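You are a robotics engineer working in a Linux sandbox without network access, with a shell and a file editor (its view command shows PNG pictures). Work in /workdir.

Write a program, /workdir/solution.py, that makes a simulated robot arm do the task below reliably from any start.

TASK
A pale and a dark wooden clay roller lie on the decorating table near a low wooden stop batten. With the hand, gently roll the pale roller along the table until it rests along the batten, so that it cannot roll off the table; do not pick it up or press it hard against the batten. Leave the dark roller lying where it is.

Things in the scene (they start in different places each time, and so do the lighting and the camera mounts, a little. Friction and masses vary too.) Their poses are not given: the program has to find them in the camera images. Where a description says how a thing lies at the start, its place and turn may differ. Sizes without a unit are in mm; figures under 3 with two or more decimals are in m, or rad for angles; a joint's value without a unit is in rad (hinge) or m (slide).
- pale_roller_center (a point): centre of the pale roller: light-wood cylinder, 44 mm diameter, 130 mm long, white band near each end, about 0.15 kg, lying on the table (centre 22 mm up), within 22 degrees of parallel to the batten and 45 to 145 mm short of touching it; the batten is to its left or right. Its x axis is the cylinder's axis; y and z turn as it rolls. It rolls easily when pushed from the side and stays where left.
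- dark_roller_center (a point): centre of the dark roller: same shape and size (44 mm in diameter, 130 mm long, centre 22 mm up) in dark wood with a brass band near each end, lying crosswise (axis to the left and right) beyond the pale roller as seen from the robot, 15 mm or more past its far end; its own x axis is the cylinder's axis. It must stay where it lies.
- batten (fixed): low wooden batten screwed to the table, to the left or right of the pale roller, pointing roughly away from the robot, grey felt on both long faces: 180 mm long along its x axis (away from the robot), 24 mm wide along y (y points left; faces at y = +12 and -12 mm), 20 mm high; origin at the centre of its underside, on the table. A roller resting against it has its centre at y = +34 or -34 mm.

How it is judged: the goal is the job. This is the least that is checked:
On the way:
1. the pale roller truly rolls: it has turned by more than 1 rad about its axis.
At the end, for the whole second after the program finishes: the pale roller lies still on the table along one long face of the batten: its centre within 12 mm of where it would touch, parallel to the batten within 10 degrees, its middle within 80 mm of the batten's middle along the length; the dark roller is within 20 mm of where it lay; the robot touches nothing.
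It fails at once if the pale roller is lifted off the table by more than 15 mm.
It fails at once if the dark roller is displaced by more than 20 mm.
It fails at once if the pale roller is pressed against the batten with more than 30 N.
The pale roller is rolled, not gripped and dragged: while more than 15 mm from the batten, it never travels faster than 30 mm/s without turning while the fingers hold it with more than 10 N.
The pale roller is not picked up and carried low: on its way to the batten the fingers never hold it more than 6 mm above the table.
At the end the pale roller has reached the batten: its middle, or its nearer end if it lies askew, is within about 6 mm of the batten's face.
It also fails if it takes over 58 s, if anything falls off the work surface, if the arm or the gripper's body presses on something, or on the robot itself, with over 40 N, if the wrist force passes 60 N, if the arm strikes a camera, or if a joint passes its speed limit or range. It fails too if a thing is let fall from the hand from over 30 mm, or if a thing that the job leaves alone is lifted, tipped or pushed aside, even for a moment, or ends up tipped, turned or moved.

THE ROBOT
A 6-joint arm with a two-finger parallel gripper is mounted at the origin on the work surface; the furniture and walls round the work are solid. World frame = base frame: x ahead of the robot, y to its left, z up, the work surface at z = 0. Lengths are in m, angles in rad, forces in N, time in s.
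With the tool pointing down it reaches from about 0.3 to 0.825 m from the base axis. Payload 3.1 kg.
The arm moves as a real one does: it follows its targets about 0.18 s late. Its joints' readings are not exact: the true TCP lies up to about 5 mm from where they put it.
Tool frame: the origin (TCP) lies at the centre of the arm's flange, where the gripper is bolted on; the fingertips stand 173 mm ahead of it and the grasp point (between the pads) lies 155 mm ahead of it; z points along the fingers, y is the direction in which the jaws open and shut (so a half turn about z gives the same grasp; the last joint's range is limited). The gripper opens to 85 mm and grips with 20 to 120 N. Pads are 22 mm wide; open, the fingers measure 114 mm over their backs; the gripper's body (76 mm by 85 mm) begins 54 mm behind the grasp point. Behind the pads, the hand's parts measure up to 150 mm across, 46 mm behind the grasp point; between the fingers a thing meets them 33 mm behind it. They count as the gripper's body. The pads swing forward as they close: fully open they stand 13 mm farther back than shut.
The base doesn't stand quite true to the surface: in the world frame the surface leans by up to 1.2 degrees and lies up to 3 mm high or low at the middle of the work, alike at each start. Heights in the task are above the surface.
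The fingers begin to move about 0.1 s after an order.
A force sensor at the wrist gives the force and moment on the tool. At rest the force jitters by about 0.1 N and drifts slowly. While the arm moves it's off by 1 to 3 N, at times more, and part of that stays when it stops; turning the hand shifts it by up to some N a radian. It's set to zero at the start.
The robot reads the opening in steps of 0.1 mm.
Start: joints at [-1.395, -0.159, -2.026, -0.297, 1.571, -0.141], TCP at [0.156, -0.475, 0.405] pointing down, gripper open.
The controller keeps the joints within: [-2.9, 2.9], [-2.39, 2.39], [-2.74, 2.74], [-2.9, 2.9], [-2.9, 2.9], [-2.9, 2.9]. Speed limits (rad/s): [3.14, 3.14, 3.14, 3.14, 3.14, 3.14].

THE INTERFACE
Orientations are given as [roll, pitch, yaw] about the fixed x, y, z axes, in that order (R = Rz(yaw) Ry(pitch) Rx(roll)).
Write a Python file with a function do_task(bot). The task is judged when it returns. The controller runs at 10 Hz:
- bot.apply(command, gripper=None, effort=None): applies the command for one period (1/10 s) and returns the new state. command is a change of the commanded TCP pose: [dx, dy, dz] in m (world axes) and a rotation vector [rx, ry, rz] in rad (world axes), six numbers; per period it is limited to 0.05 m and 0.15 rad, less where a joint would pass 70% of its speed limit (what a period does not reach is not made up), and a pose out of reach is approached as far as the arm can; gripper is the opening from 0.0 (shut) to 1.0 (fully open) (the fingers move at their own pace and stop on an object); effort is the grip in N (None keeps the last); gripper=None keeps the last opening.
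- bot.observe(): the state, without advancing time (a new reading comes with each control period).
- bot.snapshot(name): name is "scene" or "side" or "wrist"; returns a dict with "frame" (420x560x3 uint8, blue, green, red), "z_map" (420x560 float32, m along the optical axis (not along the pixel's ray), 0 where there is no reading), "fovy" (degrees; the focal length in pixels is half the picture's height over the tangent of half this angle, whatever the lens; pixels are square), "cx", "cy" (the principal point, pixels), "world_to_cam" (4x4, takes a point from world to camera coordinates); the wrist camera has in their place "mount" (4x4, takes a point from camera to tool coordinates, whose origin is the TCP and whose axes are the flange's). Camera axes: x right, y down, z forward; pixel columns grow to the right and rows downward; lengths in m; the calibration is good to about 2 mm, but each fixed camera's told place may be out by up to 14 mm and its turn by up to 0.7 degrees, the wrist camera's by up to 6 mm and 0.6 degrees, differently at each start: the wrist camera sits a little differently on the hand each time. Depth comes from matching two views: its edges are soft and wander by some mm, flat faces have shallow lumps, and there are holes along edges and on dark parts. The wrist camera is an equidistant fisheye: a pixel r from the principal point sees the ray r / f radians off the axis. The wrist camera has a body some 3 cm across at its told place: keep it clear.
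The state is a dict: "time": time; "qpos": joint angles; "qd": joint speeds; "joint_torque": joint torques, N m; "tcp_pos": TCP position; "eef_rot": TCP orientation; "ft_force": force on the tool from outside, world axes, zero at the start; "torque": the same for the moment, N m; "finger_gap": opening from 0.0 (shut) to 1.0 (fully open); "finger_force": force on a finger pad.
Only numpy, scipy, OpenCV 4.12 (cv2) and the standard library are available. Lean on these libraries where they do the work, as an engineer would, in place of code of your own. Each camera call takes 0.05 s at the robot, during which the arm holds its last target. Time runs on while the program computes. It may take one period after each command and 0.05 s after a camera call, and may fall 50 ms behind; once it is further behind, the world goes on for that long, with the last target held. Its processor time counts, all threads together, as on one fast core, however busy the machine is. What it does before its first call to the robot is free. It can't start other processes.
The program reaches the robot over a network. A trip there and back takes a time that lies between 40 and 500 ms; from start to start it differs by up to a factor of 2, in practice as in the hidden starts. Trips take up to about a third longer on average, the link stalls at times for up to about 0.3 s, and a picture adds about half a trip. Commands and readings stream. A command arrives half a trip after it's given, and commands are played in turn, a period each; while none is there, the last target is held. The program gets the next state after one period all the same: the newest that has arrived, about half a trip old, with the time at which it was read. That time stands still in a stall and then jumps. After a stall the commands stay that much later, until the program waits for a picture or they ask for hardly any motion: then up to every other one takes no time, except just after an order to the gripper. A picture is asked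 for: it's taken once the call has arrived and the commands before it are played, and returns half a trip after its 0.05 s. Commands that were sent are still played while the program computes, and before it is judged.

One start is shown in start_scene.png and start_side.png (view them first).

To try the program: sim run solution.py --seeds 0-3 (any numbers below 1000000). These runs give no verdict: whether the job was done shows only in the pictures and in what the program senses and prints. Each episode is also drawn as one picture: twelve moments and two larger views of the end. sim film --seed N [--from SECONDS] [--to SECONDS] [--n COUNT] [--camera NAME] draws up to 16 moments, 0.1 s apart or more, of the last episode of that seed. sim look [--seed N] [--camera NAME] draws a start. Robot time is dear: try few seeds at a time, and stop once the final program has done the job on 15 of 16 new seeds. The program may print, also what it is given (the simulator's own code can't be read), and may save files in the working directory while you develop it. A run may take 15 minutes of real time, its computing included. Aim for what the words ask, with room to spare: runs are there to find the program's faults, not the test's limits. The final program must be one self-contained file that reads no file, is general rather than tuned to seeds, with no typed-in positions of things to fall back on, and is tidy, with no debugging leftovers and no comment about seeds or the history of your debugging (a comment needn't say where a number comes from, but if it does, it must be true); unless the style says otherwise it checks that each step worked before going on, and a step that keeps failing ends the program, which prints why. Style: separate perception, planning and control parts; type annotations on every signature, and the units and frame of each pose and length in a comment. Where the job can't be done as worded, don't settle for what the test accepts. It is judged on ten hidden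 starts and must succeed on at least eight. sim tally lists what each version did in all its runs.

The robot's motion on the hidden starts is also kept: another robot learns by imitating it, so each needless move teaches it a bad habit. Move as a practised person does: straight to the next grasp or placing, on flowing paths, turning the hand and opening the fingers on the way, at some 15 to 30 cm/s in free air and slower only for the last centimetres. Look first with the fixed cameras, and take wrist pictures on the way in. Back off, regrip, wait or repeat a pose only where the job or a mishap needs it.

View /workdir/start_scene.png

View /workdir/start_side.png

```bash
cd /workdir; ls -la; sim --help; sim run --help; sim look --help; sim film --help; python3 -V; nproc
```

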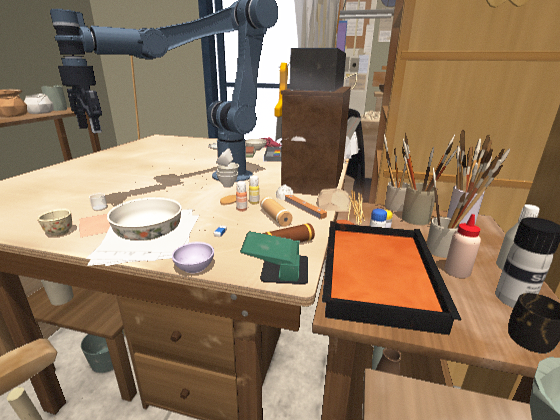

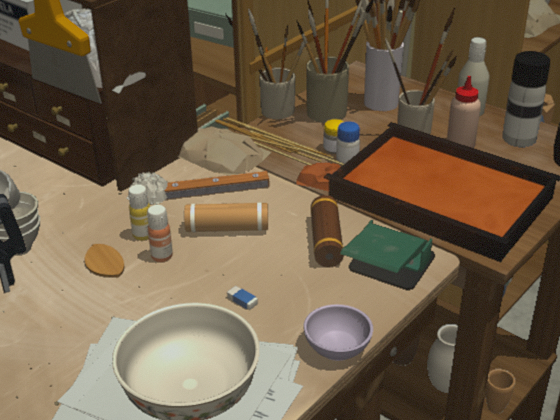

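```text
total 796
drwxr-xr-x  3 agent agent   4096 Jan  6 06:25 .
drwxr-xr-x 23 root  root    4096 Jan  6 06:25 ..
drwxr-xr-x  2 agent agent   4096 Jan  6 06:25 pics
-rw-r--r--  1 agent agent 409511 Jan  1  1970 start_scene.png
-rw-r--r--  1 agent agent 390927 Jan  1  1970 start_side.png
usage: sim [-h] {run,look,film,tally} ...

positional arguments:
  {run,look,film,tally}

options:
  -h, --help            show this help message and exit
usage: sim run [-h] [--seeds SEEDS] [--film] program

positional arguments:
  program

options:
  -h, --help     show this help message and exit
  --seeds SEEDS
  --film
usage: sim look [-h] [--seed SEED] [--camera CAMERA]

options:
  -h, --help       show this help message and exit
  --seed SEED
  --camera CAMERA
usage: sim film [-h] [--seed SEED] [--from START] [--to STOP] [--n N]
                [--camera CAMERA]

options:
  -h, --help       show this help message and exit
  --seed SEED
  --from START
  --to STOP
  --n N
  --camera CAMERA
Python 3.13.15
4
```

```bash
cd /workdir; for s in 1 2 3; do sim look --seed $s --camera side; done; sim look --seed 1 --camera wrist; sim look --seed 1; ls pics; sim tally
```

```text
picture: /workdir/pics/look_1.png
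picture: /workdir/pics/look_2.png
picture: /workdir/pics/look_3.png
picture: /workdir/pics/look_4.png
picture: /workdir/pics/look_5.png
look_1.png
look_2.png
look_3.png
look_4.png
look_5.png
no runs yet
```

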